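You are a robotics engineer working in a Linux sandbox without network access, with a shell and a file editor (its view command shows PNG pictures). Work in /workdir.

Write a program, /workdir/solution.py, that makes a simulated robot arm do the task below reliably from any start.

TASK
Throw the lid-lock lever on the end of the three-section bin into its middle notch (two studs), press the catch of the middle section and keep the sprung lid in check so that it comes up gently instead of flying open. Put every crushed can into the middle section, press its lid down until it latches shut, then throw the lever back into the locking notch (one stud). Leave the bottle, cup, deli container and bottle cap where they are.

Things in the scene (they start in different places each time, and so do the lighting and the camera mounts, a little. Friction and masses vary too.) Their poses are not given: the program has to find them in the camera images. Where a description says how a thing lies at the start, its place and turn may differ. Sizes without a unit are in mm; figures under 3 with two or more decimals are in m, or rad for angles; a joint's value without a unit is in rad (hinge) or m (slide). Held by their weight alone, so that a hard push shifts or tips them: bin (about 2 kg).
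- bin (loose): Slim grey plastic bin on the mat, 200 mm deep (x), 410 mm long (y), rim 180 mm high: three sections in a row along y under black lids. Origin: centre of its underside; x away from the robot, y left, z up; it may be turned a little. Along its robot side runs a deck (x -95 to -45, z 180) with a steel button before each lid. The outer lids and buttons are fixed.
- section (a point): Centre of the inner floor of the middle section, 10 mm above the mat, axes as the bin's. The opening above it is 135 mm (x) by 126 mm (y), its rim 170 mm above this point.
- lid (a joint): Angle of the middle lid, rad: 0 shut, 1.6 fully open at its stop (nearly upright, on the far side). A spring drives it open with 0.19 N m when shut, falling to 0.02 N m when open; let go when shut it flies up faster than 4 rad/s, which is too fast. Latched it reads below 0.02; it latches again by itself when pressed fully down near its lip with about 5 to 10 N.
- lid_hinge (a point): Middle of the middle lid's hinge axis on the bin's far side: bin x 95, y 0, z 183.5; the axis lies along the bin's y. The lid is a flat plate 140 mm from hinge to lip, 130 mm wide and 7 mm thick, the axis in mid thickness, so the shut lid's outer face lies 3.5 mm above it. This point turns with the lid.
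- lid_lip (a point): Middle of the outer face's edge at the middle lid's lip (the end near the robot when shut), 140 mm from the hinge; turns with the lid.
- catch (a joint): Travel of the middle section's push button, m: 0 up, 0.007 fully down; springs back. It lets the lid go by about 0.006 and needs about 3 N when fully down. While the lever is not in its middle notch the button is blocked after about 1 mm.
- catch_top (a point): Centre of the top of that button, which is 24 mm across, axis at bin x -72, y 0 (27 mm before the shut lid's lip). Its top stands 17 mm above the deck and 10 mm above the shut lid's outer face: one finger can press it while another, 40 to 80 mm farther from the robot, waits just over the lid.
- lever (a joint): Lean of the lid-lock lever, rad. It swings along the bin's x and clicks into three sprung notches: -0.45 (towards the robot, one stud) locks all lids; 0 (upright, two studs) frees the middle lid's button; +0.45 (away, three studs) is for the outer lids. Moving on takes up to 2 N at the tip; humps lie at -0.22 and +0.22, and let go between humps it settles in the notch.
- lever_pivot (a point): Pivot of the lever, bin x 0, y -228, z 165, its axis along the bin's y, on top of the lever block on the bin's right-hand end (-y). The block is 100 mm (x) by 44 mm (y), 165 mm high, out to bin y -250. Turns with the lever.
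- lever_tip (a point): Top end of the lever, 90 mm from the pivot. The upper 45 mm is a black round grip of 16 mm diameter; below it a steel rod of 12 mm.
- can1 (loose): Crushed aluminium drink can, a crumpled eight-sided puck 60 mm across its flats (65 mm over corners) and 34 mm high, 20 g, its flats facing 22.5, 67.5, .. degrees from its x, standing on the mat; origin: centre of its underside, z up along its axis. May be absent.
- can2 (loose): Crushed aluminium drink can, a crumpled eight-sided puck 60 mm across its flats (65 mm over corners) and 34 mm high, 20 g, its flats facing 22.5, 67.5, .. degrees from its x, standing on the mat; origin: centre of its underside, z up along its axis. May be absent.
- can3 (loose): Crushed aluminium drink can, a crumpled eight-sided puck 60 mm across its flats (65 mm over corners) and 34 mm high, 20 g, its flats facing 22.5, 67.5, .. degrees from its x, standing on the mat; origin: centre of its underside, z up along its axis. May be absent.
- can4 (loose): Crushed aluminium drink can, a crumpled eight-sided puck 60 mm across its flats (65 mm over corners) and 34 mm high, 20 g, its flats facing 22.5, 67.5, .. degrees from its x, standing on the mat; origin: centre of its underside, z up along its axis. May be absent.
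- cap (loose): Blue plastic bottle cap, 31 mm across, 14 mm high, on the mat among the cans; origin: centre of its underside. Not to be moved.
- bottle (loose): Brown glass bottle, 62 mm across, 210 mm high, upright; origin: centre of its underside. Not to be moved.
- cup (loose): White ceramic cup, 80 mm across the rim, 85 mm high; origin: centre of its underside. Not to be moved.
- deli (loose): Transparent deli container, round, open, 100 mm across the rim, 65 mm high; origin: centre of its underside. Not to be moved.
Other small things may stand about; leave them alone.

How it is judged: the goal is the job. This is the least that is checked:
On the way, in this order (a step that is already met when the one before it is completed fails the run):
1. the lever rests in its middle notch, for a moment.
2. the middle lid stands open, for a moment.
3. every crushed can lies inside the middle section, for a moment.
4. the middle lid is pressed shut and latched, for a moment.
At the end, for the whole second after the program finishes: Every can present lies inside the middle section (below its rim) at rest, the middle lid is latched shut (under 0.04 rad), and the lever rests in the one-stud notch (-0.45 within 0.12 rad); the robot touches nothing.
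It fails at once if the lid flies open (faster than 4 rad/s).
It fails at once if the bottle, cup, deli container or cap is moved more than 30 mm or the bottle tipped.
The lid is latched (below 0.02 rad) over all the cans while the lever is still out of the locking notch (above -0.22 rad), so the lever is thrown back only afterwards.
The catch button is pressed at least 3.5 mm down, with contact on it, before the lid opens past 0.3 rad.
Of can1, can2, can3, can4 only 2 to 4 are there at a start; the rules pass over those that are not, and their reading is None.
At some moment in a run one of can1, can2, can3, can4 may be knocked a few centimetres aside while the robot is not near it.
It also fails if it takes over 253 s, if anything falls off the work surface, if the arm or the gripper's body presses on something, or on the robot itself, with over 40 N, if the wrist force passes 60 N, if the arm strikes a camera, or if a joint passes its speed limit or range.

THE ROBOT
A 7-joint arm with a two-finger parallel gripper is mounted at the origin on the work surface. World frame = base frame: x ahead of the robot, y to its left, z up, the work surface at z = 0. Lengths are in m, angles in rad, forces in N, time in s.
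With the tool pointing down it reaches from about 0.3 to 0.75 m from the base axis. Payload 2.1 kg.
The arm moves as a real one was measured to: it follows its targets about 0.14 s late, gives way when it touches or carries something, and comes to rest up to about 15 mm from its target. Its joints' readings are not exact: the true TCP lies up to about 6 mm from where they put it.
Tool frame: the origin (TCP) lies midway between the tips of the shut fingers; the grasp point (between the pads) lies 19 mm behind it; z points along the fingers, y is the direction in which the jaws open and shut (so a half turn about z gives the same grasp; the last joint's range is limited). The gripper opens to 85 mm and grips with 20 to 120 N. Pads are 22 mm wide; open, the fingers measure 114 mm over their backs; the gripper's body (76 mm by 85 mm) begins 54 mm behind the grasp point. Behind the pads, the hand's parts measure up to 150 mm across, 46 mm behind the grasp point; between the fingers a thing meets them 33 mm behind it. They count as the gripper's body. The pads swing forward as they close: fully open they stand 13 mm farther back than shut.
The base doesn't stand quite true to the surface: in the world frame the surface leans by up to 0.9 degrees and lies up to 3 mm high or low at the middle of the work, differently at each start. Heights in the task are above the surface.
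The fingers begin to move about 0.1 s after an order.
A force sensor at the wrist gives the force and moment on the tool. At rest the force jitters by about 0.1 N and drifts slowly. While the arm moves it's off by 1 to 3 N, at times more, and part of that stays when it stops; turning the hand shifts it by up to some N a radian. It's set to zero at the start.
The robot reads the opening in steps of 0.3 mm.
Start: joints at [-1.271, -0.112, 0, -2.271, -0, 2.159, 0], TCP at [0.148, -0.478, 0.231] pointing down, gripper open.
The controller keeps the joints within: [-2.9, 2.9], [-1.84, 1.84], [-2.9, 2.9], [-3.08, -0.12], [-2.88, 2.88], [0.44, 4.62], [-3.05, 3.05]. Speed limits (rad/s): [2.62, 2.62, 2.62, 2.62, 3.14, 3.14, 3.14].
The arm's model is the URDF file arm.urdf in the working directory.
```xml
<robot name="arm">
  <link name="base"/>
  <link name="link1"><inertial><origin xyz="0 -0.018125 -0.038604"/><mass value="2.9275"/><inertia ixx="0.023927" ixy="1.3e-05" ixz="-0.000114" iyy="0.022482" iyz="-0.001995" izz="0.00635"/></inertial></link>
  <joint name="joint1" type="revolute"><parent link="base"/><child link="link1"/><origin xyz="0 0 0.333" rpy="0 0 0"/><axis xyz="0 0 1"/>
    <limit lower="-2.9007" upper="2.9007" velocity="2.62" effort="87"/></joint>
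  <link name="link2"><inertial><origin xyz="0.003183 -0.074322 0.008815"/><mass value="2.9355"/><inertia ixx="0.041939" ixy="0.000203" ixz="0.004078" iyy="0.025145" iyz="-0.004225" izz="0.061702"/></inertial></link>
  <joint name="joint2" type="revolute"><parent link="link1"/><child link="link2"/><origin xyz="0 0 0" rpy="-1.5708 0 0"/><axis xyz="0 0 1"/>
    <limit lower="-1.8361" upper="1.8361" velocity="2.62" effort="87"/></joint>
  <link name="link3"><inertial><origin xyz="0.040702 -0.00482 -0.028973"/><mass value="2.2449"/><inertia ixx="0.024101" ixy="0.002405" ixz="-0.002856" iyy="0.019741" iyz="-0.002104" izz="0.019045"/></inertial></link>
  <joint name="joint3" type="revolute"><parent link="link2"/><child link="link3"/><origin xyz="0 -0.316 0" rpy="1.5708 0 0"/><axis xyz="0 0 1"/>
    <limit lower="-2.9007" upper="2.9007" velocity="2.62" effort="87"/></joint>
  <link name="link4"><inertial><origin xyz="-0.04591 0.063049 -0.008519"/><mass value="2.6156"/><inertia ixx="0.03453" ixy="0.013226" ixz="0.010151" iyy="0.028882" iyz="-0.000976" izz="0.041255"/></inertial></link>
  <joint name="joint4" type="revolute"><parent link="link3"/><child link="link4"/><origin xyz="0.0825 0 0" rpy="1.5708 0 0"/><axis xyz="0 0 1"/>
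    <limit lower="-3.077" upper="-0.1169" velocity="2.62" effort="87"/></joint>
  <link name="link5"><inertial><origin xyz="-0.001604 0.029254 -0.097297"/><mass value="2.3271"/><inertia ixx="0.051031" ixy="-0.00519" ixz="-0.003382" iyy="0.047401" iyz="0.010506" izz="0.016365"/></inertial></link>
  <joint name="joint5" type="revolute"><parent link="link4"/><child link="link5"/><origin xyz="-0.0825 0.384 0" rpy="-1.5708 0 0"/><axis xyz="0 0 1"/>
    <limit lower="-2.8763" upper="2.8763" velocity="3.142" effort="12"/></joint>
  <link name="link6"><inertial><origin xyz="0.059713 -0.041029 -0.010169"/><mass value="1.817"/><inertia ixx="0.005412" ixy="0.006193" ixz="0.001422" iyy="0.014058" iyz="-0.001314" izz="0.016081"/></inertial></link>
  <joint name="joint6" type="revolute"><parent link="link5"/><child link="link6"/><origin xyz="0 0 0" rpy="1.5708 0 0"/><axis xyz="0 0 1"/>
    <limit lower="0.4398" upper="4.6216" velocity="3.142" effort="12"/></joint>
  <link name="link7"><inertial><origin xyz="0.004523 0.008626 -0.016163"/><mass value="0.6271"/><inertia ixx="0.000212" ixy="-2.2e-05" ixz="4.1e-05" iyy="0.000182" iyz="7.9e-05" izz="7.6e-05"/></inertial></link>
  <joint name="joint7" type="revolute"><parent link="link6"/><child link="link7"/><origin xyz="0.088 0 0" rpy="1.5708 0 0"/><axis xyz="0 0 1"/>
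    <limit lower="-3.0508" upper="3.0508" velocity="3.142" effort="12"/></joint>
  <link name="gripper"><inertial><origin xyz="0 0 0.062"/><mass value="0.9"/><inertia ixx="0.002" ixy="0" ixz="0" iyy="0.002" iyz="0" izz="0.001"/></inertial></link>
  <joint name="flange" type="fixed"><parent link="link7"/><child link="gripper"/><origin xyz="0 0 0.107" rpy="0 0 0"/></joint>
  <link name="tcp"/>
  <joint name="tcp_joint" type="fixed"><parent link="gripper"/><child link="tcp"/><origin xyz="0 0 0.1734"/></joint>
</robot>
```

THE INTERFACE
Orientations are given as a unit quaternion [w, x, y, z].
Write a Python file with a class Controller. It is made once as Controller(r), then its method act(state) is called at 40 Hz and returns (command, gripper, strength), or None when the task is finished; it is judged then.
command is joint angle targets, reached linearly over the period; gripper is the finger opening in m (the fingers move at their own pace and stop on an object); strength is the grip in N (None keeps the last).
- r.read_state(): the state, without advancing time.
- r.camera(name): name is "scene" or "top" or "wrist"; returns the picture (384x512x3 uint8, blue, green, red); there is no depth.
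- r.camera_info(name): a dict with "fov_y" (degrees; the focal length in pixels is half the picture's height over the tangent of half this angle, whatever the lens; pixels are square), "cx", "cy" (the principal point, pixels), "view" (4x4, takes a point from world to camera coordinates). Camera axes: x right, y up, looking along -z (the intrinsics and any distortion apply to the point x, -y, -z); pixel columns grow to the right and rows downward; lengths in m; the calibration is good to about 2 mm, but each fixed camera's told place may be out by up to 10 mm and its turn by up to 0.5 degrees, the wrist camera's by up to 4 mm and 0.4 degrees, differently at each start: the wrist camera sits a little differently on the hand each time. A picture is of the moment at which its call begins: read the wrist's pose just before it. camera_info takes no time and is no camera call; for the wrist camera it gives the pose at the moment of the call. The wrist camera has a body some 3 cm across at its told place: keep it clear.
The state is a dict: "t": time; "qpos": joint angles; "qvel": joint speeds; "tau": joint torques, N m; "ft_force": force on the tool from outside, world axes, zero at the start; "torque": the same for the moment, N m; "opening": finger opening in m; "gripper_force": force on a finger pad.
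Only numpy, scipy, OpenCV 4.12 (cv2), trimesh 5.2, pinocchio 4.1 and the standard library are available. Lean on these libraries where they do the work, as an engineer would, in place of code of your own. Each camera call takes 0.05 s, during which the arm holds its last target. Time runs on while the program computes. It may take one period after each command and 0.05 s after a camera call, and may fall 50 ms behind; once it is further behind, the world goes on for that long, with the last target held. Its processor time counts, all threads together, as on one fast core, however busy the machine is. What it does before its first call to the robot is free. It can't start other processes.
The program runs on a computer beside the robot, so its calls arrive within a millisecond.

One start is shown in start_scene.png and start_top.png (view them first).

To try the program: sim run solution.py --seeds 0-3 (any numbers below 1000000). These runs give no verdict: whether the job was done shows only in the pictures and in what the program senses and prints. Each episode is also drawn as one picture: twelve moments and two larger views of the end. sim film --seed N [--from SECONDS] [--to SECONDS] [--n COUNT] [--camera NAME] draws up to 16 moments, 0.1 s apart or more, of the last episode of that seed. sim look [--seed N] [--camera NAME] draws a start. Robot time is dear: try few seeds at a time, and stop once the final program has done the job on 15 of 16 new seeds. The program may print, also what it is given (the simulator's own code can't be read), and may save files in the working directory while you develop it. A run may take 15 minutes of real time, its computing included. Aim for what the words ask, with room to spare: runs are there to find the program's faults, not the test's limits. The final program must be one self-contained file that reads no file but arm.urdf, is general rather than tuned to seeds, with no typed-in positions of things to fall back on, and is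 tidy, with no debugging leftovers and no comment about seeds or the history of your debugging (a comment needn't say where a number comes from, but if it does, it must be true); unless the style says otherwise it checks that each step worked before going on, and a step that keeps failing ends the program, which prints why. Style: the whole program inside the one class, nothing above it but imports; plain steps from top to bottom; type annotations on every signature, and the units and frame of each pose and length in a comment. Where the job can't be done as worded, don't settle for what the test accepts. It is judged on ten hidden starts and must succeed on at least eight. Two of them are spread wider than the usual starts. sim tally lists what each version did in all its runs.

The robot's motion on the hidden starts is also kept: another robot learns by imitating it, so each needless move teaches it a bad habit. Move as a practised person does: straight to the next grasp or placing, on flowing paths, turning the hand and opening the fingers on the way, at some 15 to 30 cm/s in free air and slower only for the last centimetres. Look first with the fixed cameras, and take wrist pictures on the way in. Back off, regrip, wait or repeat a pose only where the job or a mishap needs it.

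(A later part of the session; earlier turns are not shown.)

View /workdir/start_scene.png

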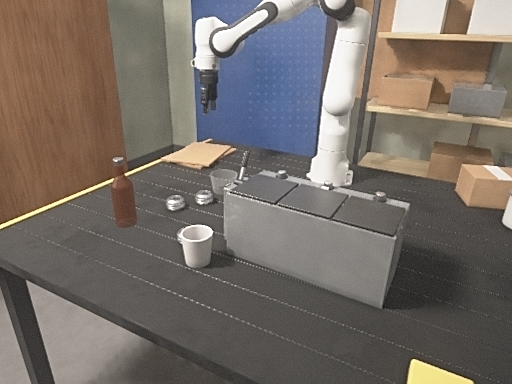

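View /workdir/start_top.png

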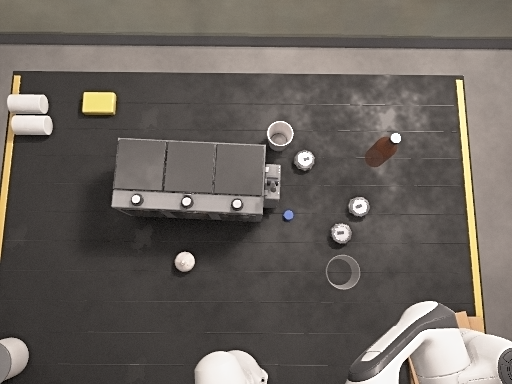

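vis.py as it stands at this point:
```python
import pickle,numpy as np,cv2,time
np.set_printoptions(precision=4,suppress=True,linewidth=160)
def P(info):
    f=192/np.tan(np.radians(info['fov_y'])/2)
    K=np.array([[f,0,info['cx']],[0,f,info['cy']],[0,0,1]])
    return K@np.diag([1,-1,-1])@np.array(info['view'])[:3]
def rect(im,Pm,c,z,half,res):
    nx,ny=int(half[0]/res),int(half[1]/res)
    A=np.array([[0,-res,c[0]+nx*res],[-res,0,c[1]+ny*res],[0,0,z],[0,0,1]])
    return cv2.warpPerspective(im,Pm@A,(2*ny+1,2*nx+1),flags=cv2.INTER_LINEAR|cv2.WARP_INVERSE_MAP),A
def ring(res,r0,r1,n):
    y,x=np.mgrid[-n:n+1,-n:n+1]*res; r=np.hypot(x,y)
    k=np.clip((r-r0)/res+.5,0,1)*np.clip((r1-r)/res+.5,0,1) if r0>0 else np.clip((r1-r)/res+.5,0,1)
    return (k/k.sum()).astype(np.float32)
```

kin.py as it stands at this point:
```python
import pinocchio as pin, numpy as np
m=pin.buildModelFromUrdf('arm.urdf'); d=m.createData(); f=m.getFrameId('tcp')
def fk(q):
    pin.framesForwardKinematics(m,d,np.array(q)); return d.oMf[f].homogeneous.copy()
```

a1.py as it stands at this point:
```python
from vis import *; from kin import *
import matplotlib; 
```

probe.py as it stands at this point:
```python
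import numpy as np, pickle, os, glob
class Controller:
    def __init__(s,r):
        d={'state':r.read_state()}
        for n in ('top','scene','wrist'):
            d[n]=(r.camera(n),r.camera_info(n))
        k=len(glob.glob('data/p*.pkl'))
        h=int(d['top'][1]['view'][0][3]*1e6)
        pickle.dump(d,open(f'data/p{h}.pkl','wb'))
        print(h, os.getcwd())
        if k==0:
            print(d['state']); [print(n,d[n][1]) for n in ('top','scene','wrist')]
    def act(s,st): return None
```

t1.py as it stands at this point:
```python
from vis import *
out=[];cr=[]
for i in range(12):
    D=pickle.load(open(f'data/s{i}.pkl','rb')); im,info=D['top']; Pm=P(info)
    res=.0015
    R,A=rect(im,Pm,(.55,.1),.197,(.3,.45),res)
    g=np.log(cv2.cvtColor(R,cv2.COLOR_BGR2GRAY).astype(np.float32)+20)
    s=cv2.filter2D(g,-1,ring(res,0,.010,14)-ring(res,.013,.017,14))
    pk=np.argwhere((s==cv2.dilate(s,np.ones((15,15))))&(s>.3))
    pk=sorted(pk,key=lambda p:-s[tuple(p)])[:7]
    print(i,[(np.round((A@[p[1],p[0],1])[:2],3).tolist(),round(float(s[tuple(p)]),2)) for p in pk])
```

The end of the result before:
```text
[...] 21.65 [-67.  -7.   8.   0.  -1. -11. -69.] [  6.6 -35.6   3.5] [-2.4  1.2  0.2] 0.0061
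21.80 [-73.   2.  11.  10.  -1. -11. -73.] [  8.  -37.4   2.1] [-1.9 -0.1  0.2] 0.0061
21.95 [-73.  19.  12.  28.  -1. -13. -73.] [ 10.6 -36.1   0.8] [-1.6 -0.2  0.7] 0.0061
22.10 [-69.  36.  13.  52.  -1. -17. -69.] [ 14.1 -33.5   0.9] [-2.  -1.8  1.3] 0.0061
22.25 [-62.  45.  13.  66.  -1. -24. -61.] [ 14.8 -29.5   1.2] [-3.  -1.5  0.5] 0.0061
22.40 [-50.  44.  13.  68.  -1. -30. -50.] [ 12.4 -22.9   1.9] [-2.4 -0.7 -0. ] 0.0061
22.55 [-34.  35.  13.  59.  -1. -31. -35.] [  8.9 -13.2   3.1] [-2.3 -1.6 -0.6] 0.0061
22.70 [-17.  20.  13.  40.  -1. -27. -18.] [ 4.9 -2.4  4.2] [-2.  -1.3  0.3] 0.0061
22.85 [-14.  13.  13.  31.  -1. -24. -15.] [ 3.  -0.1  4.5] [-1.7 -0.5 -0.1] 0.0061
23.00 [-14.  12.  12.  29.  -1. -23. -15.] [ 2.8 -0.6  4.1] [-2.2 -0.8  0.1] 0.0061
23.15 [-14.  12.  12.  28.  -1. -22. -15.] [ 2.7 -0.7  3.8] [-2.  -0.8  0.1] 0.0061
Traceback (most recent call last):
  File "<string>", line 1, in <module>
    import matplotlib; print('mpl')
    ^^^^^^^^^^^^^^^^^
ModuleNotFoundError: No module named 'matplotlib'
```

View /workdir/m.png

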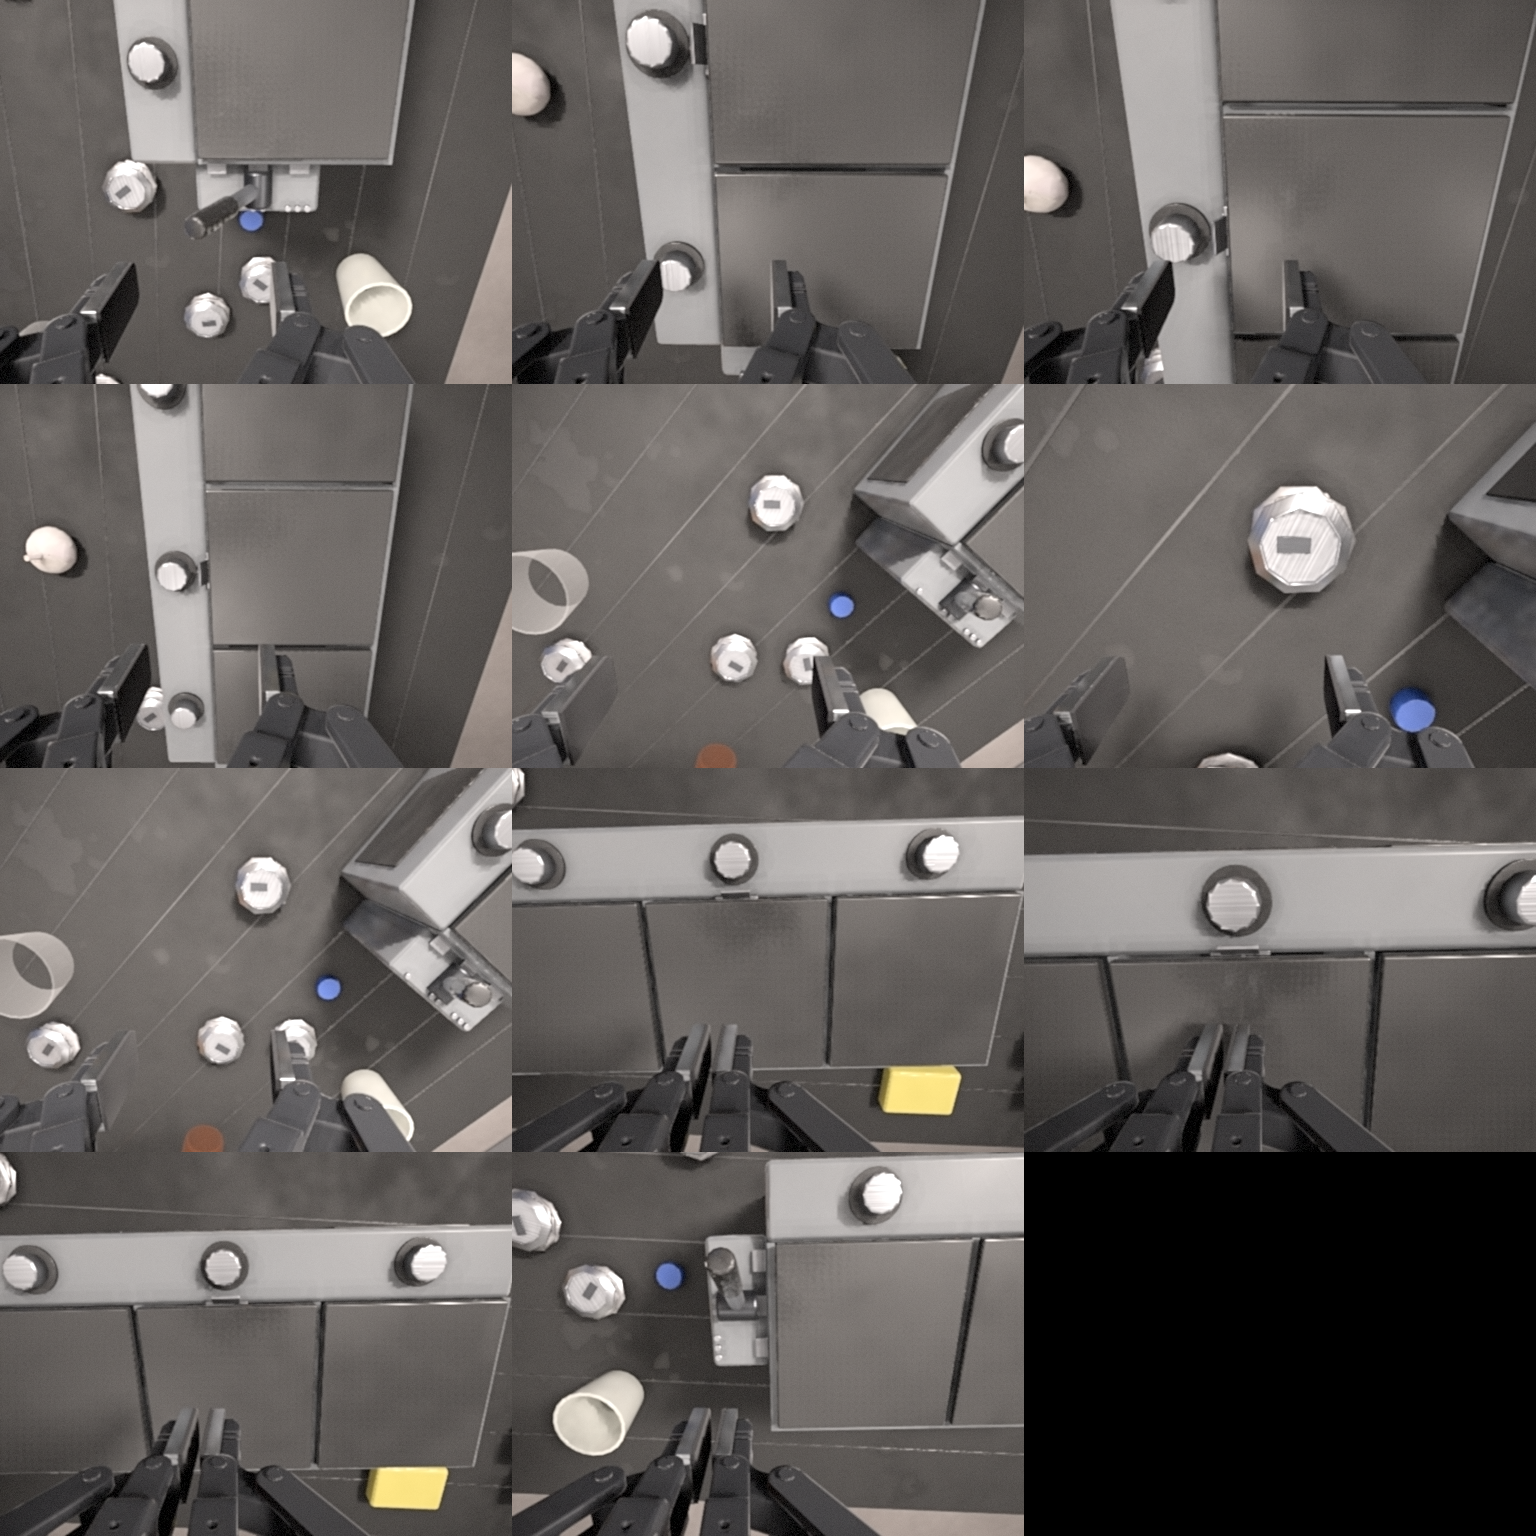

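```bash
cd /workdir; cat > a1.py <<'E'
from vis import *; from kin import *
from scipy.optimize import least_squares
log,pics=pickle.load(open('data/ex1.pkl','rb'))
t=np.array([s['t'] for s,_ in log]);q=np.array([s['qpos'] for s,_ in log]);v=np.array([s['qvel'] for s,_ in log]);tau=np.array([s['tau'] for s,_ in log]);c=np.array([x for _,x in log])
g=np.array([pin.computeGeneralizedGravity(m,d,x).copy() for x in q])
J=np.array([pin.computeFrameJacobian(m,d,x,f,pin.LOCAL_WORLD_ALIGNED) for x in q])
acc=np.gradient(v,t,axis=0)
Ma=np.array([pin.rnea(m,d,x,y,z).copy() for x,y,z in zip(q,v,acc)])-g
print((tau-g-Ma)[::40].round(2))
for delay in (0.025,.04,.05,.07):
  for off in (0,.173):
    e=np.array([np.interp(t-delay,t,c[:,j]) for j in range(7)]).T-q
    Jo=J.copy(); Jo[:,0]+=off*J[:,4]; Jo[:,1]-=off*J[:,3]
    A=np.einsum('nij,nik->njk',Jo[:,:3],Jo[:,:3]);B=np.einsum('nij,nik->njk',J[:,3:],J[:,3:])
    mv=lambda M,x:np.einsum('njk,nk->nj',M,x)
    mask=np.abs(v)>.02
    def res(p):
        r=p[:7]*e+p[7]*mv(A,e)+p[8]*mv(B,e)-p[9:16]*v-p[16]*mv(A,v)-p[17]*mv(B,v)-p[18:25]*np.sign(v)-Ma-p[25:32]*acc
        return np.r_[r[mask],(p[:7]-[40,30,50,25,35,25,10])*1]
    s=least_squares(res,np.r_[40,30,50,25,35,25,10,750,15,4,6,5,5,3,2,1,37,2,[.5]*7,[0.]*7])
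    print(delay,off,np.sqrt(2*s.cost/mask.sum()),s.x.round(2))
E
python3 a1.py
```

```text
[[-0.28  0.27 -0.27 -0.03  0.01 -0.   -0.02]
 [ 0.32 -1.99 -0.03 -0.21  0.25 -0.29  0.4 ]
 [ 0.1   0.52 -0.48  1.41  0.17 -0.37  0.35]
 [ 0.05 -0.54 -0.87  1.62  0.08 -0.35  0.34]
 [ 0.37 -0.13 -0.07 -0.28  0.12  0.34  0.37]
 [ 0.56 -0.13 -0.31 -0.37  0.19  0.37  0.42]
 [-0.09 -0.08 -0.59  1.26  0.1   0.29  0.36]
 [-0.05 -3.23 -0.54  1.43  0.11 -0.4   0.37]
 [-0.04 -1.98 -0.52  1.06  0.07 -0.37  0.37]
 [-1.44 -3.07 -0.49 -0.19 -0.18  0.35 -0.39]
 [-1.49 -2.59 -0.39 -0.27 -0.13  0.37 -0.31]
 [-1.12 -0.13  0.26 -0.37 -0.15  0.42 -0.39]
 [-1.04  0.55  0.38 -0.7  -0.13  0.3  -0.4 ]
 [-1.36 -2.44  0.08  1.16 -0.12 -0.44 -0.39]
 [-1.15 -2.41  0.25  1.36 -0.17 -0.31 -0.39]
 [-0.07 -1.51  0.25  1.23 -0.07 -0.29 -0.39]
 [ 0.43 -0.05  0.24  1.64  0.04 -0.36 -0.37]
 [ 0.08 -0.35 -0.47  1.44 -0.11 -0.36 -0.39]
 [ 0.82 -0.45  0.07 -0.23 -0.05  0.38 -0.32]
 [ 0.53 -1.18 -0.18 -0.11 -0.07  0.35 -0.23]
 [ 0.47 -3.19 -0.24  1.51 -0.02 -0.29 -0.24]
 [-1.85 -1.94 -0.54  0.75 -0.28 -0.34 -0.43]
 [-1.89 -0.17 -0.76  1.51 -0.1  -0.38 -0.37]]
0.025 0 0.35588469116680066 [   39.91    28.25    49.94    23.03    35.      24.67     9.97    49.52     8.03     6.34     5.35    -8.17     5.59   312.89     2.78     1.28    -0.68
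     1.06     0.75     0.6     -0.26     0.37     1.37     0.41     0.31    -0.8     -0.66     0.88    -0.12 -1766.53     0.25     0.08]
0.025 0.173 0.3587428551740915 [  39.9    28.17   49.95   23.36   35.     24.43    9.95   49.08    3.48    6.44    5.66   -9.99    5.4    34.14    2.69    1.31   -1.4     0.32    0.82
    0.63   -0.14    0.41  298.05    0.43    0.25   -0.81   -0.66    0.86   -0.14 1876.28    0.28    0.08]
0.04 0 0.3550555325497952 [  39.92   28.32   49.94   23.12   35.     24.64    9.97   42.73    8.26    5.78    5.06   -9.18    5.27  -12.64    2.41    1.13   -2.23    0.98    0.74
    0.59   -0.26    0.36  352.14    0.42    0.31   -0.91   -0.75    0.89   -0.19 1727.12    0.22    0.06]
0.04 0.173 0.35817651352488666 [  39.91   28.27   49.95   23.42   35.     24.41    9.95   40.31    3.8     5.88    5.36  -11.01    5.07 -408.84    2.33    1.16   -3.14    0.32    0.8
    0.61   -0.15    0.39   95.47    0.43    0.25   -0.92   -0.76    0.87   -0.22 1248.54    0.25    0.06]
0.05 0 0.354543798734656 [   39.93    28.38    49.94    23.19    35.      24.62     9.97    37.37     8.35     5.42     4.86    -9.85     5.06   139.93     2.16     1.04    -3.27
     0.92     0.73     0.57    -0.26     0.35  -922.92     0.43     0.31    -0.98    -0.81     0.89    -0.24 -1147.49     0.2      0.04]
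0.05 0.173 0.3577170146740415 [  39.91   28.34   49.95   23.46   35.     24.39    9.95   33.59    4.01    5.52    5.16  -11.67    4.85  213.64    2.09    1.06   -4.27    0.32    0.79
    0.59   -0.16    0.38  -88.24    0.44    0.25   -1.     -0.82    0.87   -0.26 4297.83    0.22    0.05]
0.07 0 0.35313035333471515 [   39.93    28.49    49.94    23.3     35.      24.58     9.96    26.49     8.35     4.68     4.44   -10.99     4.62   -44.51     1.67     0.84    -5.09
     0.76     0.72     0.55    -0.26     0.33   272.54     0.43     0.3     -1.1     -0.92     0.9     -0.32 -1701.08     0.17     0.02]
0.07 0.173 0.35611631098502255 [   39.92    28.49    49.95    23.53    35.      24.36     9.95    20.39     4.3      4.79     4.73   -12.75     4.4   -334.72     1.6      0.86    -6.18
     0.29     0.77     0.56    -0.17     0.35 -3062.7      0.45     0.25    -1.12    -0.94     0.89    -0.34  2103.29     0.19     0.03]
```

```bash
cd /workdir; cat >> a1.py <<'E'
print('----')
for delay in (0.025,.035,.05):
  for off in (0,.173):
    e=np.array([np.interp(t-delay,t,c[:,j]) for j in range(7)]).T-q
    Jo=J.copy(); Jo[:,0]+=off*J[:,4]; Jo[:,1]-=off*J[:,3]
    for sg in (1,-1):
        Jo=J.copy(); Jo[:,0]+=sg*off*J[:,4]; Jo[:,1]-=sg*off*J[:,3]
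        A=np.einsum('nij,nik->njk',Jo[:,:3],Jo[:,:3])
        def res(p):
            r=p[:7]*e+p[7]*mv(A,e)+p[8]*mv(B,e)-p[9:16]*v-p[16]*mv(A,v)-p[17]*mv(B,v)+p[18:25]-(tau-g)
            return r.ravel()
        s=least_squares(res,np.r_[40,30,50,25,35,25,10,750,15,4,6,5,5,3,2,1,37,2,[.5]*7])
        print(delay,off*sg,np.sqrt(2*s.cost/e.size).round(3),s.x.round(1))
r=tau-g-Ma
for j in range(7):
    k=np.abs(v[:,j])>.03
    if k.sum()>10: print(j,np.linalg.lstsq(np.c_[np.sign(v[k,j]),v[k,j],acc[k,j],np.ones(k.sum())],r[k,j],rcond=None)[0])
E
python3 a1.py | sed -n '/----/,$p'
```

```text
----
0.025 0 0.177 [   43.8    45.2    45.4    15.5 -2970.2    32.1    12.4   283.3    10.9     6.7     7.6    -0.1     3.8    -6.      4.      1.5    30.5     1.7    -0.2
    -0.2    -0.2     0.2    -0.      0.1    -0. ]
0.025 0 0.177 [   43.8    45.2    45.4    15.5 -2970.2    32.1    12.4   283.3    10.9     6.7     7.6    -0.1     3.8    -6.      4.      1.5    30.5     1.7    -0.2
    -0.2    -0.2     0.2    -0.      0.1    -0. ]
0.025 0.173 0.089 [ 37.5  29.1  50.6  23.6  -8.1  23.3  11.1 333.8  12.6   5.9   6.    7.3   5.4  -1.4   2.4   1.4  35.9   1.9  -0.3  -0.2  -0.3   0.1  -0.   -0.   -0. ]
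0.025 -0.173 0.273 [   51.     52.6    40.8    14.7 -4277.1    29.8    15.7   208.2     6.5     7.5     8.2   -10.1     3.1    -8.6     3.8     2.     22.1     1.     -0.2
    -0.4    -0.2     0.2    -0.1     0.1    -0. ]
0.035 0 0.169 [   43.7    46.7    45.7    15.3 -2592.5    33.9    12.4   308.2    11.3     6.2     7.7    -0.7     3.8    -5.8     4.      1.4    31.      1.7    -0.2
    -0.2    -0.2     0.1    -0.      0.1    -0. ]
0.035 0 0.169 [   43.7    46.7    45.7    15.3 -2592.5    33.9    12.4   308.2    11.3     6.2     7.7    -0.7     3.8    -5.8     4.      1.4    31.      1.7    -0.2
    -0.2    -0.2     0.1    -0.      0.1    -0. ]
0.035 0.173 0.066 [ 37.4  29.3  50.9  24.1  69.7  24.3  10.8 362.9  13.4   5.5   6.    6.7   5.4  -1.6   2.3   1.2  36.4   1.9  -0.3  -0.1  -0.2   0.   -0.   -0.   -0. ]
0.035 -0.173 0.274 [   50.8    54.5    41.2    14.7 -3770.6    31.2    16.1   225.1     6.5     6.9     8.2   -10.6     3.1    -8.4     3.8     1.9    22.3     1.     -0.2
    -0.3    -0.2     0.2    -0.1     0.1    -0. ]
0.05 0 0.167 [   43.     49.1    46.3    14.9 -1874.8    36.6    12.3   348.1    12.1     5.3     7.8    -2.3     3.8    -5.6     3.9     1.2    31.2     1.6    -0.2
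    -0.1    -0.2     0.1    -0.      0.1    -0. ]
0.05 0 0.167 [   43.     49.1    46.3    14.9 -1874.8    36.6    12.3   348.1    12.1     5.3     7.8    -2.3     3.8    -5.6     3.9     1.2    31.2     1.6    -0.2
    -0.1    -0.2     0.1    -0.      0.1    -0. ]
0.05 0.173 0.052 [ 36.8  29.5  51.6  24.6 221.9  25.8  10.3 409.2  14.6   4.7   6.1   4.9   5.4  -1.8   2.1   1.   36.6   1.9  -0.3  -0.   -0.2  -0.   -0.   -0.   -0. ]
0.05 -0.173 0.281 [   50.1    57.4    42.     14.4 -2835.1    33.1    16.6   251.2     6.6     6.1     8.1   -11.9     3.     -8.      3.6     1.7    22.1     0.9    -0.2
    -0.2    -0.2     0.2    -0.      0.1    -0. ]
0 [ 1.1113 -0.3284  0.0997 -0.5634]
1 [ 1.3427  0.0405  0.248  -1.3315]
2 [ 0.3757 -0.515   0.1457 -0.1677]
3 [0.8902 0.0005 0.0754 0.5689]
5 [0.347  0.0388 0.0474 0.0039]
6 [ 0.3849 -0.015   0.0355  0.0046]
```

```bash
cd /workdir; cat > probe.py <<'E'
import pickle
class Controller:
    def __init__(s,r):
        d={'state':r.read_state()}
        for n in ('top','scene'):
            d[n]=(r.camera(n),r.camera_info(n))
        h=int(d['top'][1]['view'][0][3]*1e6)
        pickle.dump(d,open(f'data/p{h}.pkl','wb'))
        print('id',h)
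    def act(s,st): return None
E
sim run probe.py --seeds 12-47 > o.txt; i=12; for h in $(grep ' id ' o.txt | awk '{print $2}'); do mv data/p$h.pkl data/s$i.pkl; i=$((i+1)); done; ls data | wc -l
cat > t3.py <<'E'
from vis import *
def circ(ch,Pm,c,half,res,rims,floor):
    tot=0
    for z,r,wt in rims:
        R,A=rect(ch,Pm,c,z,half,res)
        gx=cv2.Sobel(R,-1,1,0,scale=1/8);gy=cv2.Sobel(R,-1,0,1,scale=1/8)
        n=np.sqrt(gx*gx+gy*gy+floor**2)
        k=int(r/res)+2; y,x=np.mgrid[-k:k+1,-k:k+1].astype(np.float32); d=np.hypot(x,y)+1e-6
        w=np.clip(1-abs(d-r/res)/1.2,0,1); w/=w.sum()
        tot=tot-wt*(cv2.filter2D(gx/n,-1,w*x/d)+cv2.filter2D(gy/n,-1,w*y/d))
    return tot,A
def peaks(s,A,res,sep,n):
    k=int(sep/res)*2+1
    pk=np.argwhere((s==cv2.dilate(s,np.ones((k,k))))&(s>.1)); pk=sorted(pk,key=lambda p:-s[tuple(p)])[:n]
    return [((A@[p[1],p[0],1])[:2],float(s[tuple(p)])) for p in pk]
if __name__=='__main__':
  out=[]
  for i in range(48):
    D=pickle.load(open(f'data/s{i}.pkl','rb')); im,info=D['top']; Pm=P(info)
    L=np.log(im.astype(np.float32)+20); g=L.mean(2); red=L[...,2]-L[...,1]; blue=L[...,0]-L[...,2]
    c,h=(.55,-.05),(.35,.6); v=im.copy(); txt=''
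    t=time.time()
    for name,ch,res,rims,fl,n in [('btn',g,.002,[(.197,.012,.6),(.185,.018,-.4)],.03,4),('can',g,.003,[(.02,.032,1)],.05,6),('cup',g,.003,[(.085,.041,1)],.1,3),('deli',g,.002,[(.065,.052,.5),(.065,.047,-.5)],.03,2),('cap',blue,.003,[(.01,.016,1)],.06,2),('bot',red,.004,[(.01,.031,.5),(.12,.031,.5)],.04,2)]:
        s,A=circ(ch,Pm,c,h,res,rims,fl); pk=peaks(s,A,res,.03,n)
        txt+=name+' '+' '.join('%.2f'%x[1] for x in pk)+' | '
        for p,sc in pk[:{'btn':3,'can':6}.get(name,1)]:
            if name=='can' and sc<.55: continue
            z,r,_=rims[0]; a=np.linspace(0,6.3,30); u=np.c_[p[0]+r*np.cos(a),p[1]+r*np.sin(a),a*0+z,a*0+1]@Pm.T
            cv2.polylines(v,[(u[:,:2]/u[:,2:]*16).astype(np.int32)],True,{'btn':(0,255,0),'can':(0,0,255),'cup':(255,0,0),'deli':(255,255,0)}.get(name,(0,255,255)),1,cv2.LINE_AA,4)
    print(i,txt,'%.2f'%(time.time()-t)); cv2.putText(v,str(i),(60,100),0,.6,(0,255,0)); out.append(v[80:320,50:450])
  for k in (0,1): cv2.imwrite(f'm{k}.png',np.vstack([np.hstack(out[j:j+4]) for j in range(24*k,24*k+24,4)]))
E
python3 t3.py
```

View /workdir/m0.png

View /workdir/m1.png

```text
49
0 btn 0.89 0.86 0.81 0.76 | can 0.93 0.92 0.92 0.90 0.83 0.72 | cup 0.85 0.46 0.42 | deli 0.57 0.22 | cap 0.78 0.51 | bot 0.63 0.13 |  0.51
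1 btn 0.92 0.87 0.79 0.68 | can 0.94 0.91 0.91 0.91 0.63 0.61 | cup 0.83 0.46 0.39 | deli 0.48 0.21 | cap 0.69 0.50 | bot 0.64 0.13 |  0.58
2 btn 0.90 0.81 0.68 0.58 | can 0.95 0.93 0.88 0.65 0.60 0.49 | cup 0.91 0.48 0.38 | deli 0.56 0.21 | cap 0.79 0.48 | bot 0.62 0.14 |  0.46
3 btn 0.92 0.84 0.78 0.72 | can 0.96 0.95 0.95 0.82 0.73 0.58 | cup 0.92 0.57 0.36 | deli 0.54 0.23 | cap 0.77 0.48 | bot 0.61 0.17 |  0.54
4 btn 0.87 0.86 0.81 0.72 | can 0.94 0.93 0.88 0.83 0.82 0.60 | cup 0.90 0.44 0.35 | deli 0.50 0.21 | cap 0.73 0.58 | bot 0.61 0.15 |  0.53
5 btn 0.88 0.87 0.81 0.73 | can 0.94 0.88 0.85 0.72 0.58 0.55 | cup 0.93 0.53 0.40 | deli 0.42 0.21 | cap 0.75 0.40 | bot 0.63 0.12 |  0.53
6 btn 0.94 0.93 0.85 0.76 | can 0.96 0.95 0.94 0.91 0.64 0.63 | cup 0.87 0.47 0.35 | deli 0.72 0.19 | cap 0.68 0.58 | bot 0.60 0.14 |  0.53
7 btn 0.93 0.92 0.85 0.68 | can 0.94 0.85 0.62 0.54 0.48 0.48 | cup 0.92 0.54 0.42 | deli 0.51 0.25 | cap 0.76 0.45 | bot 0.61 |  0.53
8 btn 0.94 0.92 0.84 0.72 | can 0.96 0.94 0.92 0.82 0.62 0.62 | cup 0.89 0.45 0.35 | deli 0.67 0.24 | cap 0.77 0.43 | bot 0.62 0.10 |  0.55
9 btn 0.92 0.89 0.76 0.64 | can 0.96 0.95 0.92 0.72 0.53 0.49 | cup 0.86 0.48 0.38 | deli 0.59 0.23 | cap 0.76 0.53 | bot 0.60 0.14 |  0.54
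10 btn 0.89 0.87 0.73 0.68 | can 0.92 0.91 0.87 0.86 0.86 0.65 | cup 0.84 0.43 0.36 | deli 0.54 0.22 | cap 0.75 0.52 | bot 0.61 0.14 |  0.65
11 btn 0.96 0.95 0.89 0.75 | can 0.93 0.88 0.79 0.60 0.53 0.53 | cup 0.89 0.44 0.40 | deli 0.56 0.24 | cap 0.73 0.55 | bot 0.61 0.13 |  0.47
12 btn 0.90 0.85 0.78 0.66 | can 0.96 0.93 0.84 0.58 0.55 0.46 | cup 0.90 0.45 0.32 | deli 0.66 0.26 | cap 0.69 0.51 | bot 0.62 0.14 |  0.49
13 btn 0.91 0.83 0.74 0.60 | can 0.95 0.90 0.65 0.59 0.54 0.49 | cup 0.88 0.43 0.38 | deli 0.62 0.20 | cap 0.75 0.51 | bot 0.59 0.11 |  0.43
14 btn 0.92 0.92 0.87 0.77 | can 0.93 0.89 0.85 0.68 0.67 0.56 | cup 0.94 0.50 0.44 | deli 0.65 0.24 | cap 0.68 0.53 | bot 0.59 0.18 |  0.45
15 btn 0.89 0.87 0.85 0.74 | can 0.90 0.84 0.58 0.54 0.54 0.50 | cup 0.92 0.45 0.36 | deli 0.59 0.21 | cap 0.62 0.50 | bot 0.49 0.21 |  0.50
16 btn 0.92 0.88 0.83 0.83 | can 0.94 0.92 0.58 0.55 0.51 0.49 | cup 0.90 0.46 0.38 | deli 0.73 0.20 | cap 0.70 0.48 | bot 0.60 |  0.51
17 btn 0.93 0.90 0.81 0.70 | can 0.95 0.92 0.91 0.82 0.65 0.57 | cup 0.91 0.45 0.43 | deli 0.36 0.21 | cap 0.74 0.42 | bot 0.61 0.12 |  0.46
18 btn 0.88 0.82 0.77 0.60 | can 0.95 0.92 0.66 0.61 0.58 0.54 | cup 0.92 0.47 0.37 | deli 0.48 0.25 | cap 0.81 0.52 | bot 0.63 0.11 |  0.49
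19 btn 0.91 0.87 0.82 0.77 | can 0.94 0.92 0.87 0.81 0.57 0.54 | cup 0.92 0.46 0.39 | deli 0.41 0.21 | cap 0.73 0.50 | bot 0.61 0.15 |  0.48
20 btn 0.93 0.93 0.89 0.59 | can 0.97 0.95 0.93 0.93 0.60 0.54 | cup 0.86 0.43 0.37 | deli 0.69 0.22 | cap 0.78 0.42 | bot 0.55 0.13 |  0.48
21 btn 0.93 0.90 0.79 0.75 | can 0.94 0.91 0.68 0.52 0.51 0.46 | cup 0.92 0.47 0.36 | deli 0.73 0.23 | cap 0.73 0.48 | bot 0.63 0.21 |  0.52
22 btn 0.89 0.87 0.80 0.79 | can 0.95 0.93 0.91 0.80 0.69 0.55 | cup 0.91 0.53 0.37 | deli 0.66 0.24 | cap 0.73 0.47 | bot 0.59 0.13 |  0.52
23 btn 0.89 0.81 0.77 0.77 | can 0.93 0.92 0.84 0.63 0.58 0.52 | cup 0.92 0.45 0.40 | deli 0.63 0.23 | cap 0.78 0.51 | bot 0.61 0.17 |  0.51
24 btn 0.94 0.93 0.82 0.61 | can 0.95 0.95 0.94 0.91 0.59 0.57 | cup 0.92 0.51 0.37 | deli 0.46 0.22 | cap 0.79 0.52 | bot 0.61 0.13 |  0.42
25 btn 0.82 0.81 0.78 0.78 | can 0.89 0.84 0.82 0.56 0.54 0.54 | cup 0.89 0.41 0.35 | deli 0.41 0.24 | cap 0.80 0.47 | bot 0.47 0.19 |  0.41
26 btn 0.93 0.89 0.81 0.64 | can 0.94 0.93 0.82 0.64 0.61 0.59 | cup 0.86 0.40 0.37 | deli 0.50 0.19 | cap 0.73 0.54 | bot 0.61 |  0.43
27 btn 0.94 0.88 0.87 0.62 | can 0.94 0.92 0.92 0.87 0.76 0.66 | cup 0.66 0.50 0.42 | deli 0.57 0.20 | cap 0.80 0.41 | bot 0.60 0.20 |  0.40
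28 btn 0.90 0.87 0.80 0.74 | can 0.96 0.96 0.94 0.85 0.61 0.60 | cup 0.94 0.44 0.36 | deli 0.52 0.22 | cap 0.75 0.56 | bot 0.57 0.18 |  0.44
29 btn 0.93 0.83 0.72 0.64 | can 0.97 0.94 0.94 0.66 0.59 0.54 | cup 0.91 0.48 0.37 | deli 0.52 0.22 | cap 0.76 0.50 | bot 0.61 0.14 |  0.51
30 btn 0.92 0.87 0.82 0.76 | can 0.92 0.82 0.81 0.73 0.69 0.55 | cup 0.90 0.42 0.38 | deli 0.49 0.20 | cap 0.55 0.52 | bot 0.58 0.14 |  0.54
31 btn 0.96 0.93 0.82 0.64 | can 0.95 0.94 0.88 0.62 0.48 0.47 | cup 0.89 0.51 0.36 | deli 0.55 0.20 | cap 0.74 0.43 | bot 0.61 0.18 |  0.50
32 btn 0.87 0.79 0.65 0.64 | can 0.95 0.94 0.93 0.75 0.57 0.55 | cup 0.92 0.54 0.35 | deli 0.55 0.21 | cap 0.77 0.45 | bot 0.62 0.13 |  0.47
33 btn 0.95 0.94 0.84 0.63 | can 0.92 0.89 0.67 0.61 0.51 0.51 | cup 0.87 0.44 0.44 | deli 0.64 0.19 | cap 0.71 0.49 | bot 0.61 0.12 |  0.46
34 btn 0.89 0.87 0.83 0.72 | can 0.90 0.90 0.86 0.80 0.53 0.51 | cup 0.94 0.42 0.37 | deli 0.51 0.26 | cap 0.74 0.52 | bot 0.54 0.16 |  0.48
35 btn 0.91 0.89 0.82 0.75 | can 0.96 0.94 0.91 0.88 0.60 0.60 | cup 0.90 0.42 0.35 | deli 0.57 0.21 | cap 0.76 0.50 | bot 0.60 0.13 |  0.46
36 btn 0.92 0.90 0.86 0.72 | can 0.93 0.91 0.89 0.89 0.67 0.56 | cup 0.90 0.46 0.40 | deli 0.65 0.20 | cap 0.74 0.48 | bot 0.57 0.18 |  0.46
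37 btn 0.88 0.85 0.83 0.62 | can 0.95 0.94 0.92 0.90 0.76 0.69 | cup 0.86 0.51 0.37 | deli 0.62 0.21 | cap 0.79 0.42 | bot 0.64 0.21 |  0.48
38 btn 0.94 0.88 0.82 0.67 | can 0.93 0.87 0.87 0.59 0.53 0.52 | cup 0.91 0.52 0.41 | deli 0.63 0.21 | cap 0.80 0.57 | bot 0.59 0.24 |  0.46
39 btn 0.91 0.85 0.77 0.77 | can 0.94 0.91 0.86 0.65 0.56 0.55 | cup 0.96 0.41 0.36 | deli 0.55 0.22 | cap 0.68 0.58 | bot 0.57 0.19 |  0.51
40 btn 0.87 0.82 0.75 0.73 | can 0.93 0.93 0.91 0.90 0.72 0.64 | cup 0.90 0.44 0.39 | deli 0.57 0.22 | cap 0.76 0.51 | bot 0.63 0.13 |  0.43
41 btn 0.90 0.82 0.80 0.73 | can 0.94 0.91 0.71 0.54 0.52 0.49 | cup 0.95 0.54 0.37 | deli 0.68 0.24 | cap 0.70 0.56 | bot 0.65 0.15 |  0.44
42 btn 0.89 0.89 0.83 0.70 | can 0.93 0.93 0.60 0.59 0.52 0.50 | cup 0.94 0.49 0.35 | deli 0.74 0.22 | cap 0.78 0.48 | bot 0.56 0.17 |  0.47
43 btn 0.87 0.85 0.73 0.69 | can 0.95 0.94 0.91 0.71 0.61 0.57 | cup 0.89 0.45 0.36 | deli 0.61 0.21 | cap 0.76 0.48 | bot 0.60 0.11 |  0.47
44 btn 0.92 0.89 0.78 0.71 | can 0.96 0.96 0.95 0.94 0.68 0.50 | cup 0.90 0.47 0.35 | deli 0.45 0.22 | cap 0.71 0.46 | bot 0.59 0.15 |  0.49
45 btn 0.92 0.86 0.78 0.69 | can 0.96 0.94 0.66 0.66 0.61 0.57 | cup 0.80 0.46 0.40 | deli 0.63 0.22 | cap 0.69 0.55 | bot 0.63 0.11 |  0.45
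46 btn 0.91 0.91 0.85 0.62 | can 0.92 0.91 0.69 0.65 0.62 0.61 | cup 0.94 0.45 0.41 | deli 0.62 0.21 | cap 0.74 0.48 | bot 0.62 0.14 |  0.45
47 btn 0.90 0.86 0.78 0.75 | can 0.96 0.94 0.94 0.91 0.90 0.76 | cup 0.91 0.57 0.36 | deli 0.60 0.22 | cap 0.77 0.49 | bot 0.58 0.15 |  0.47
```

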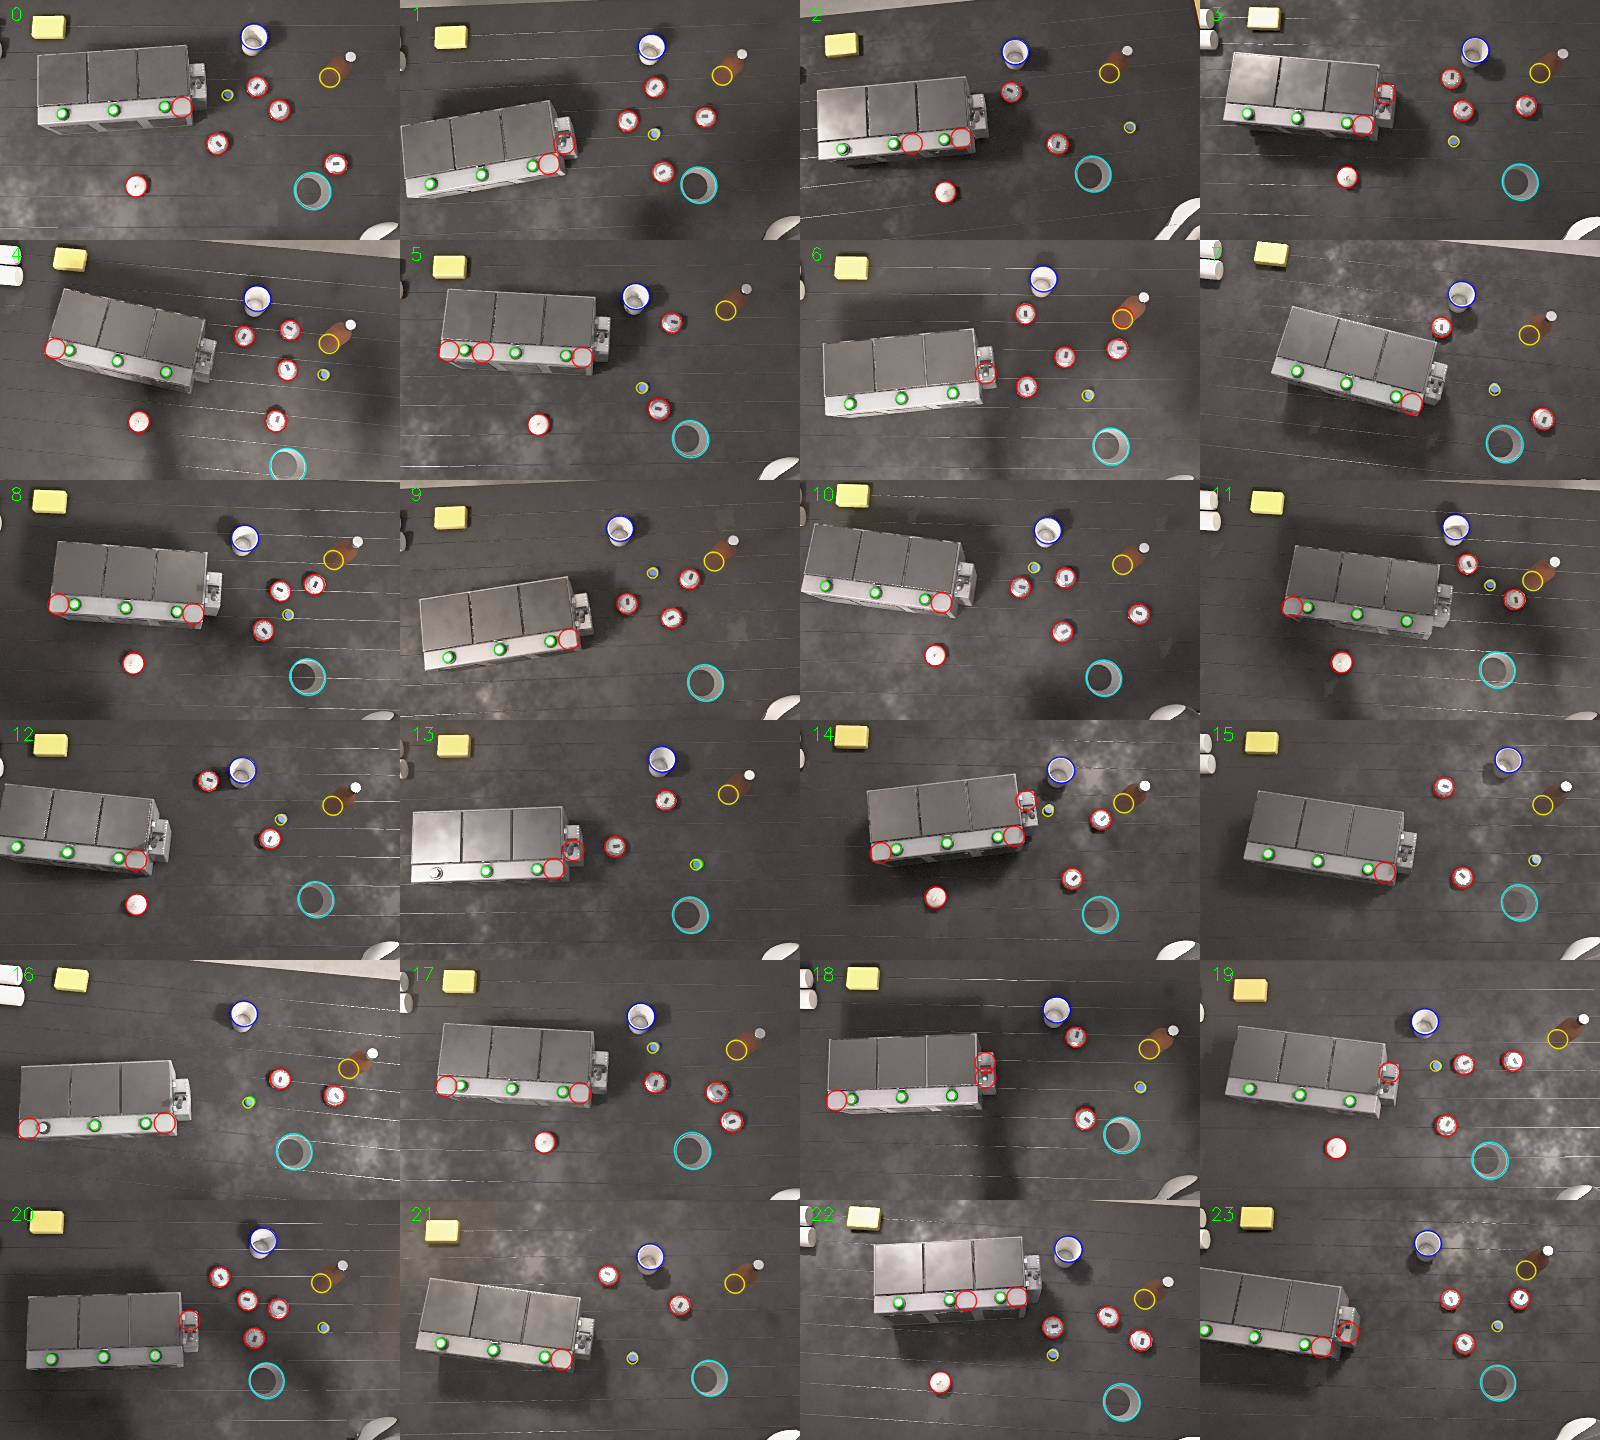

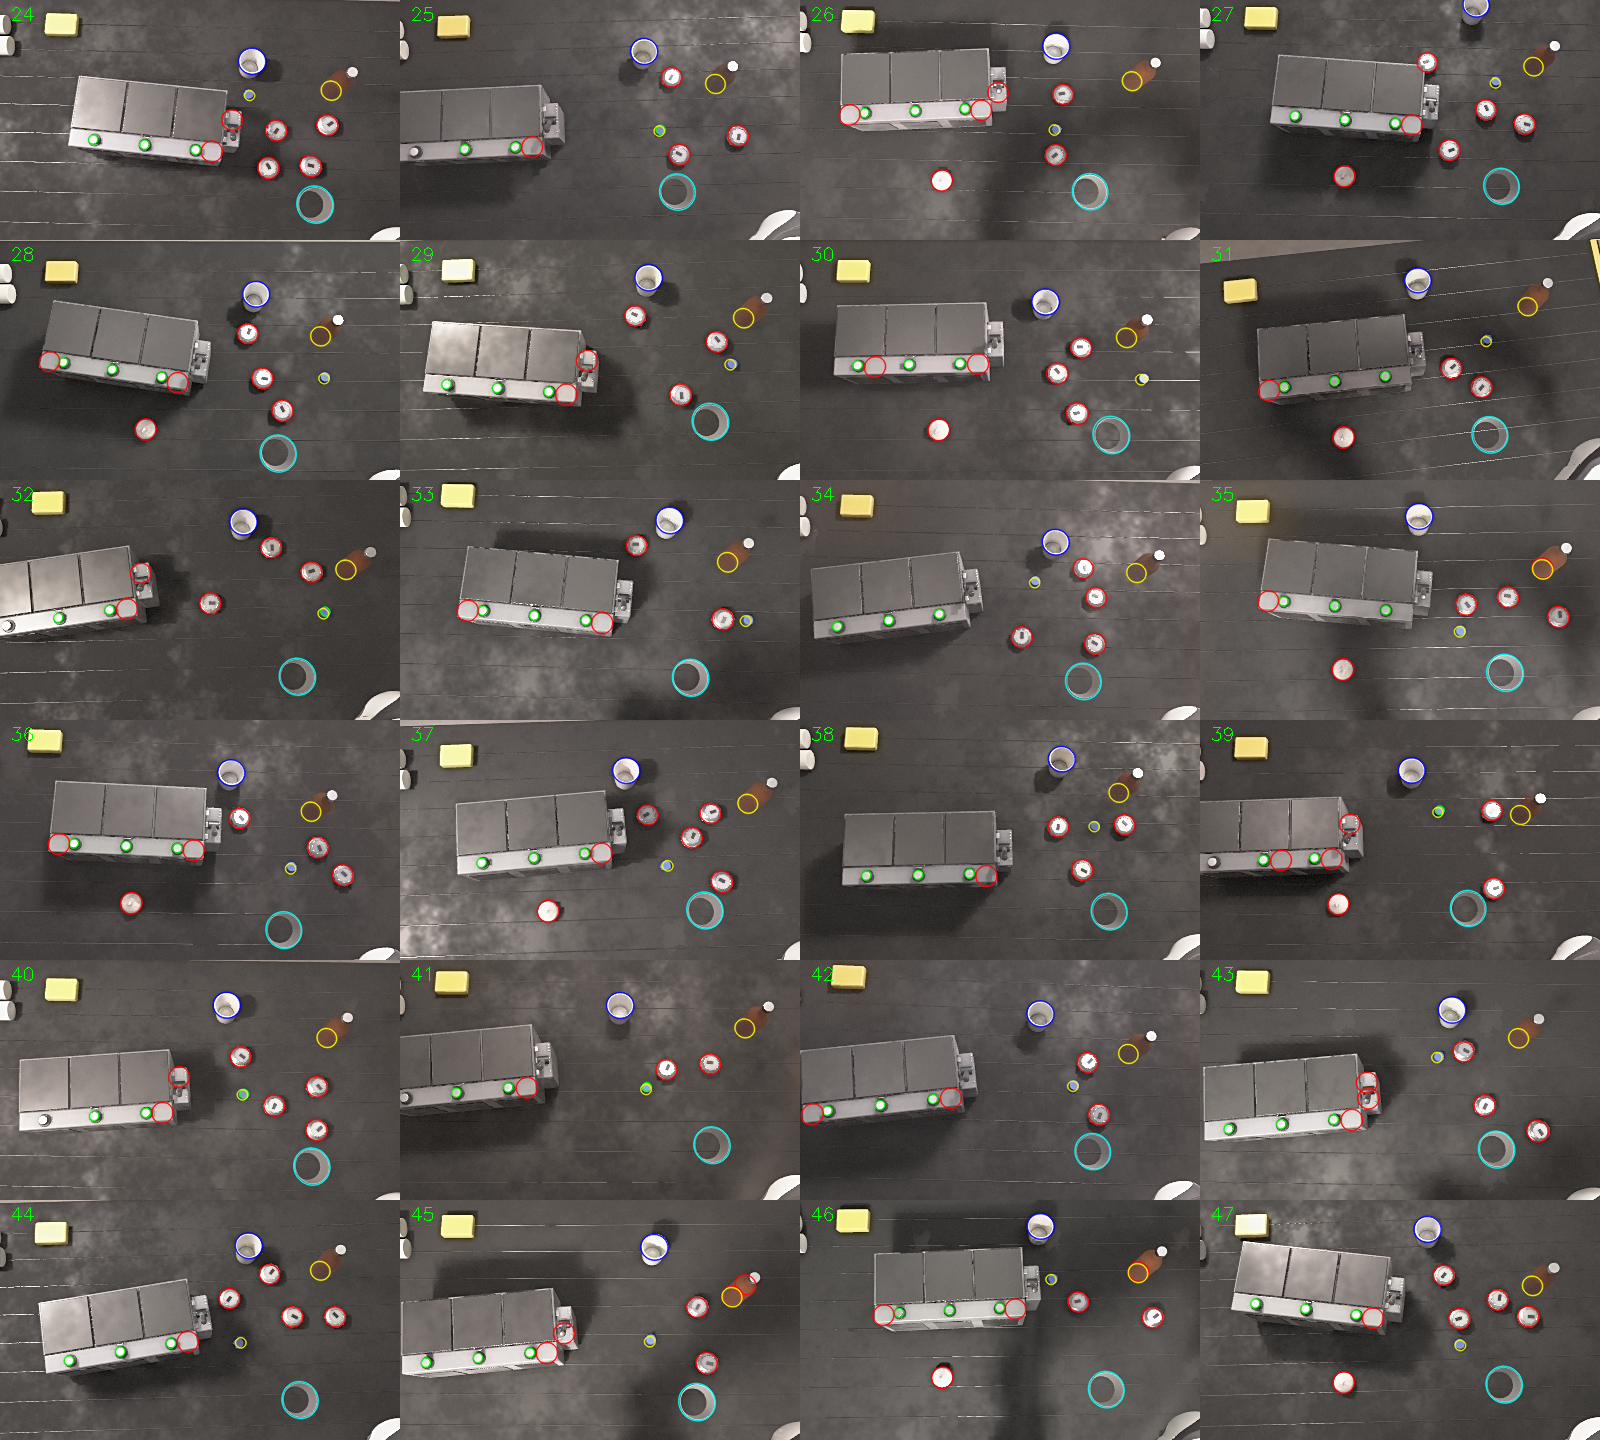

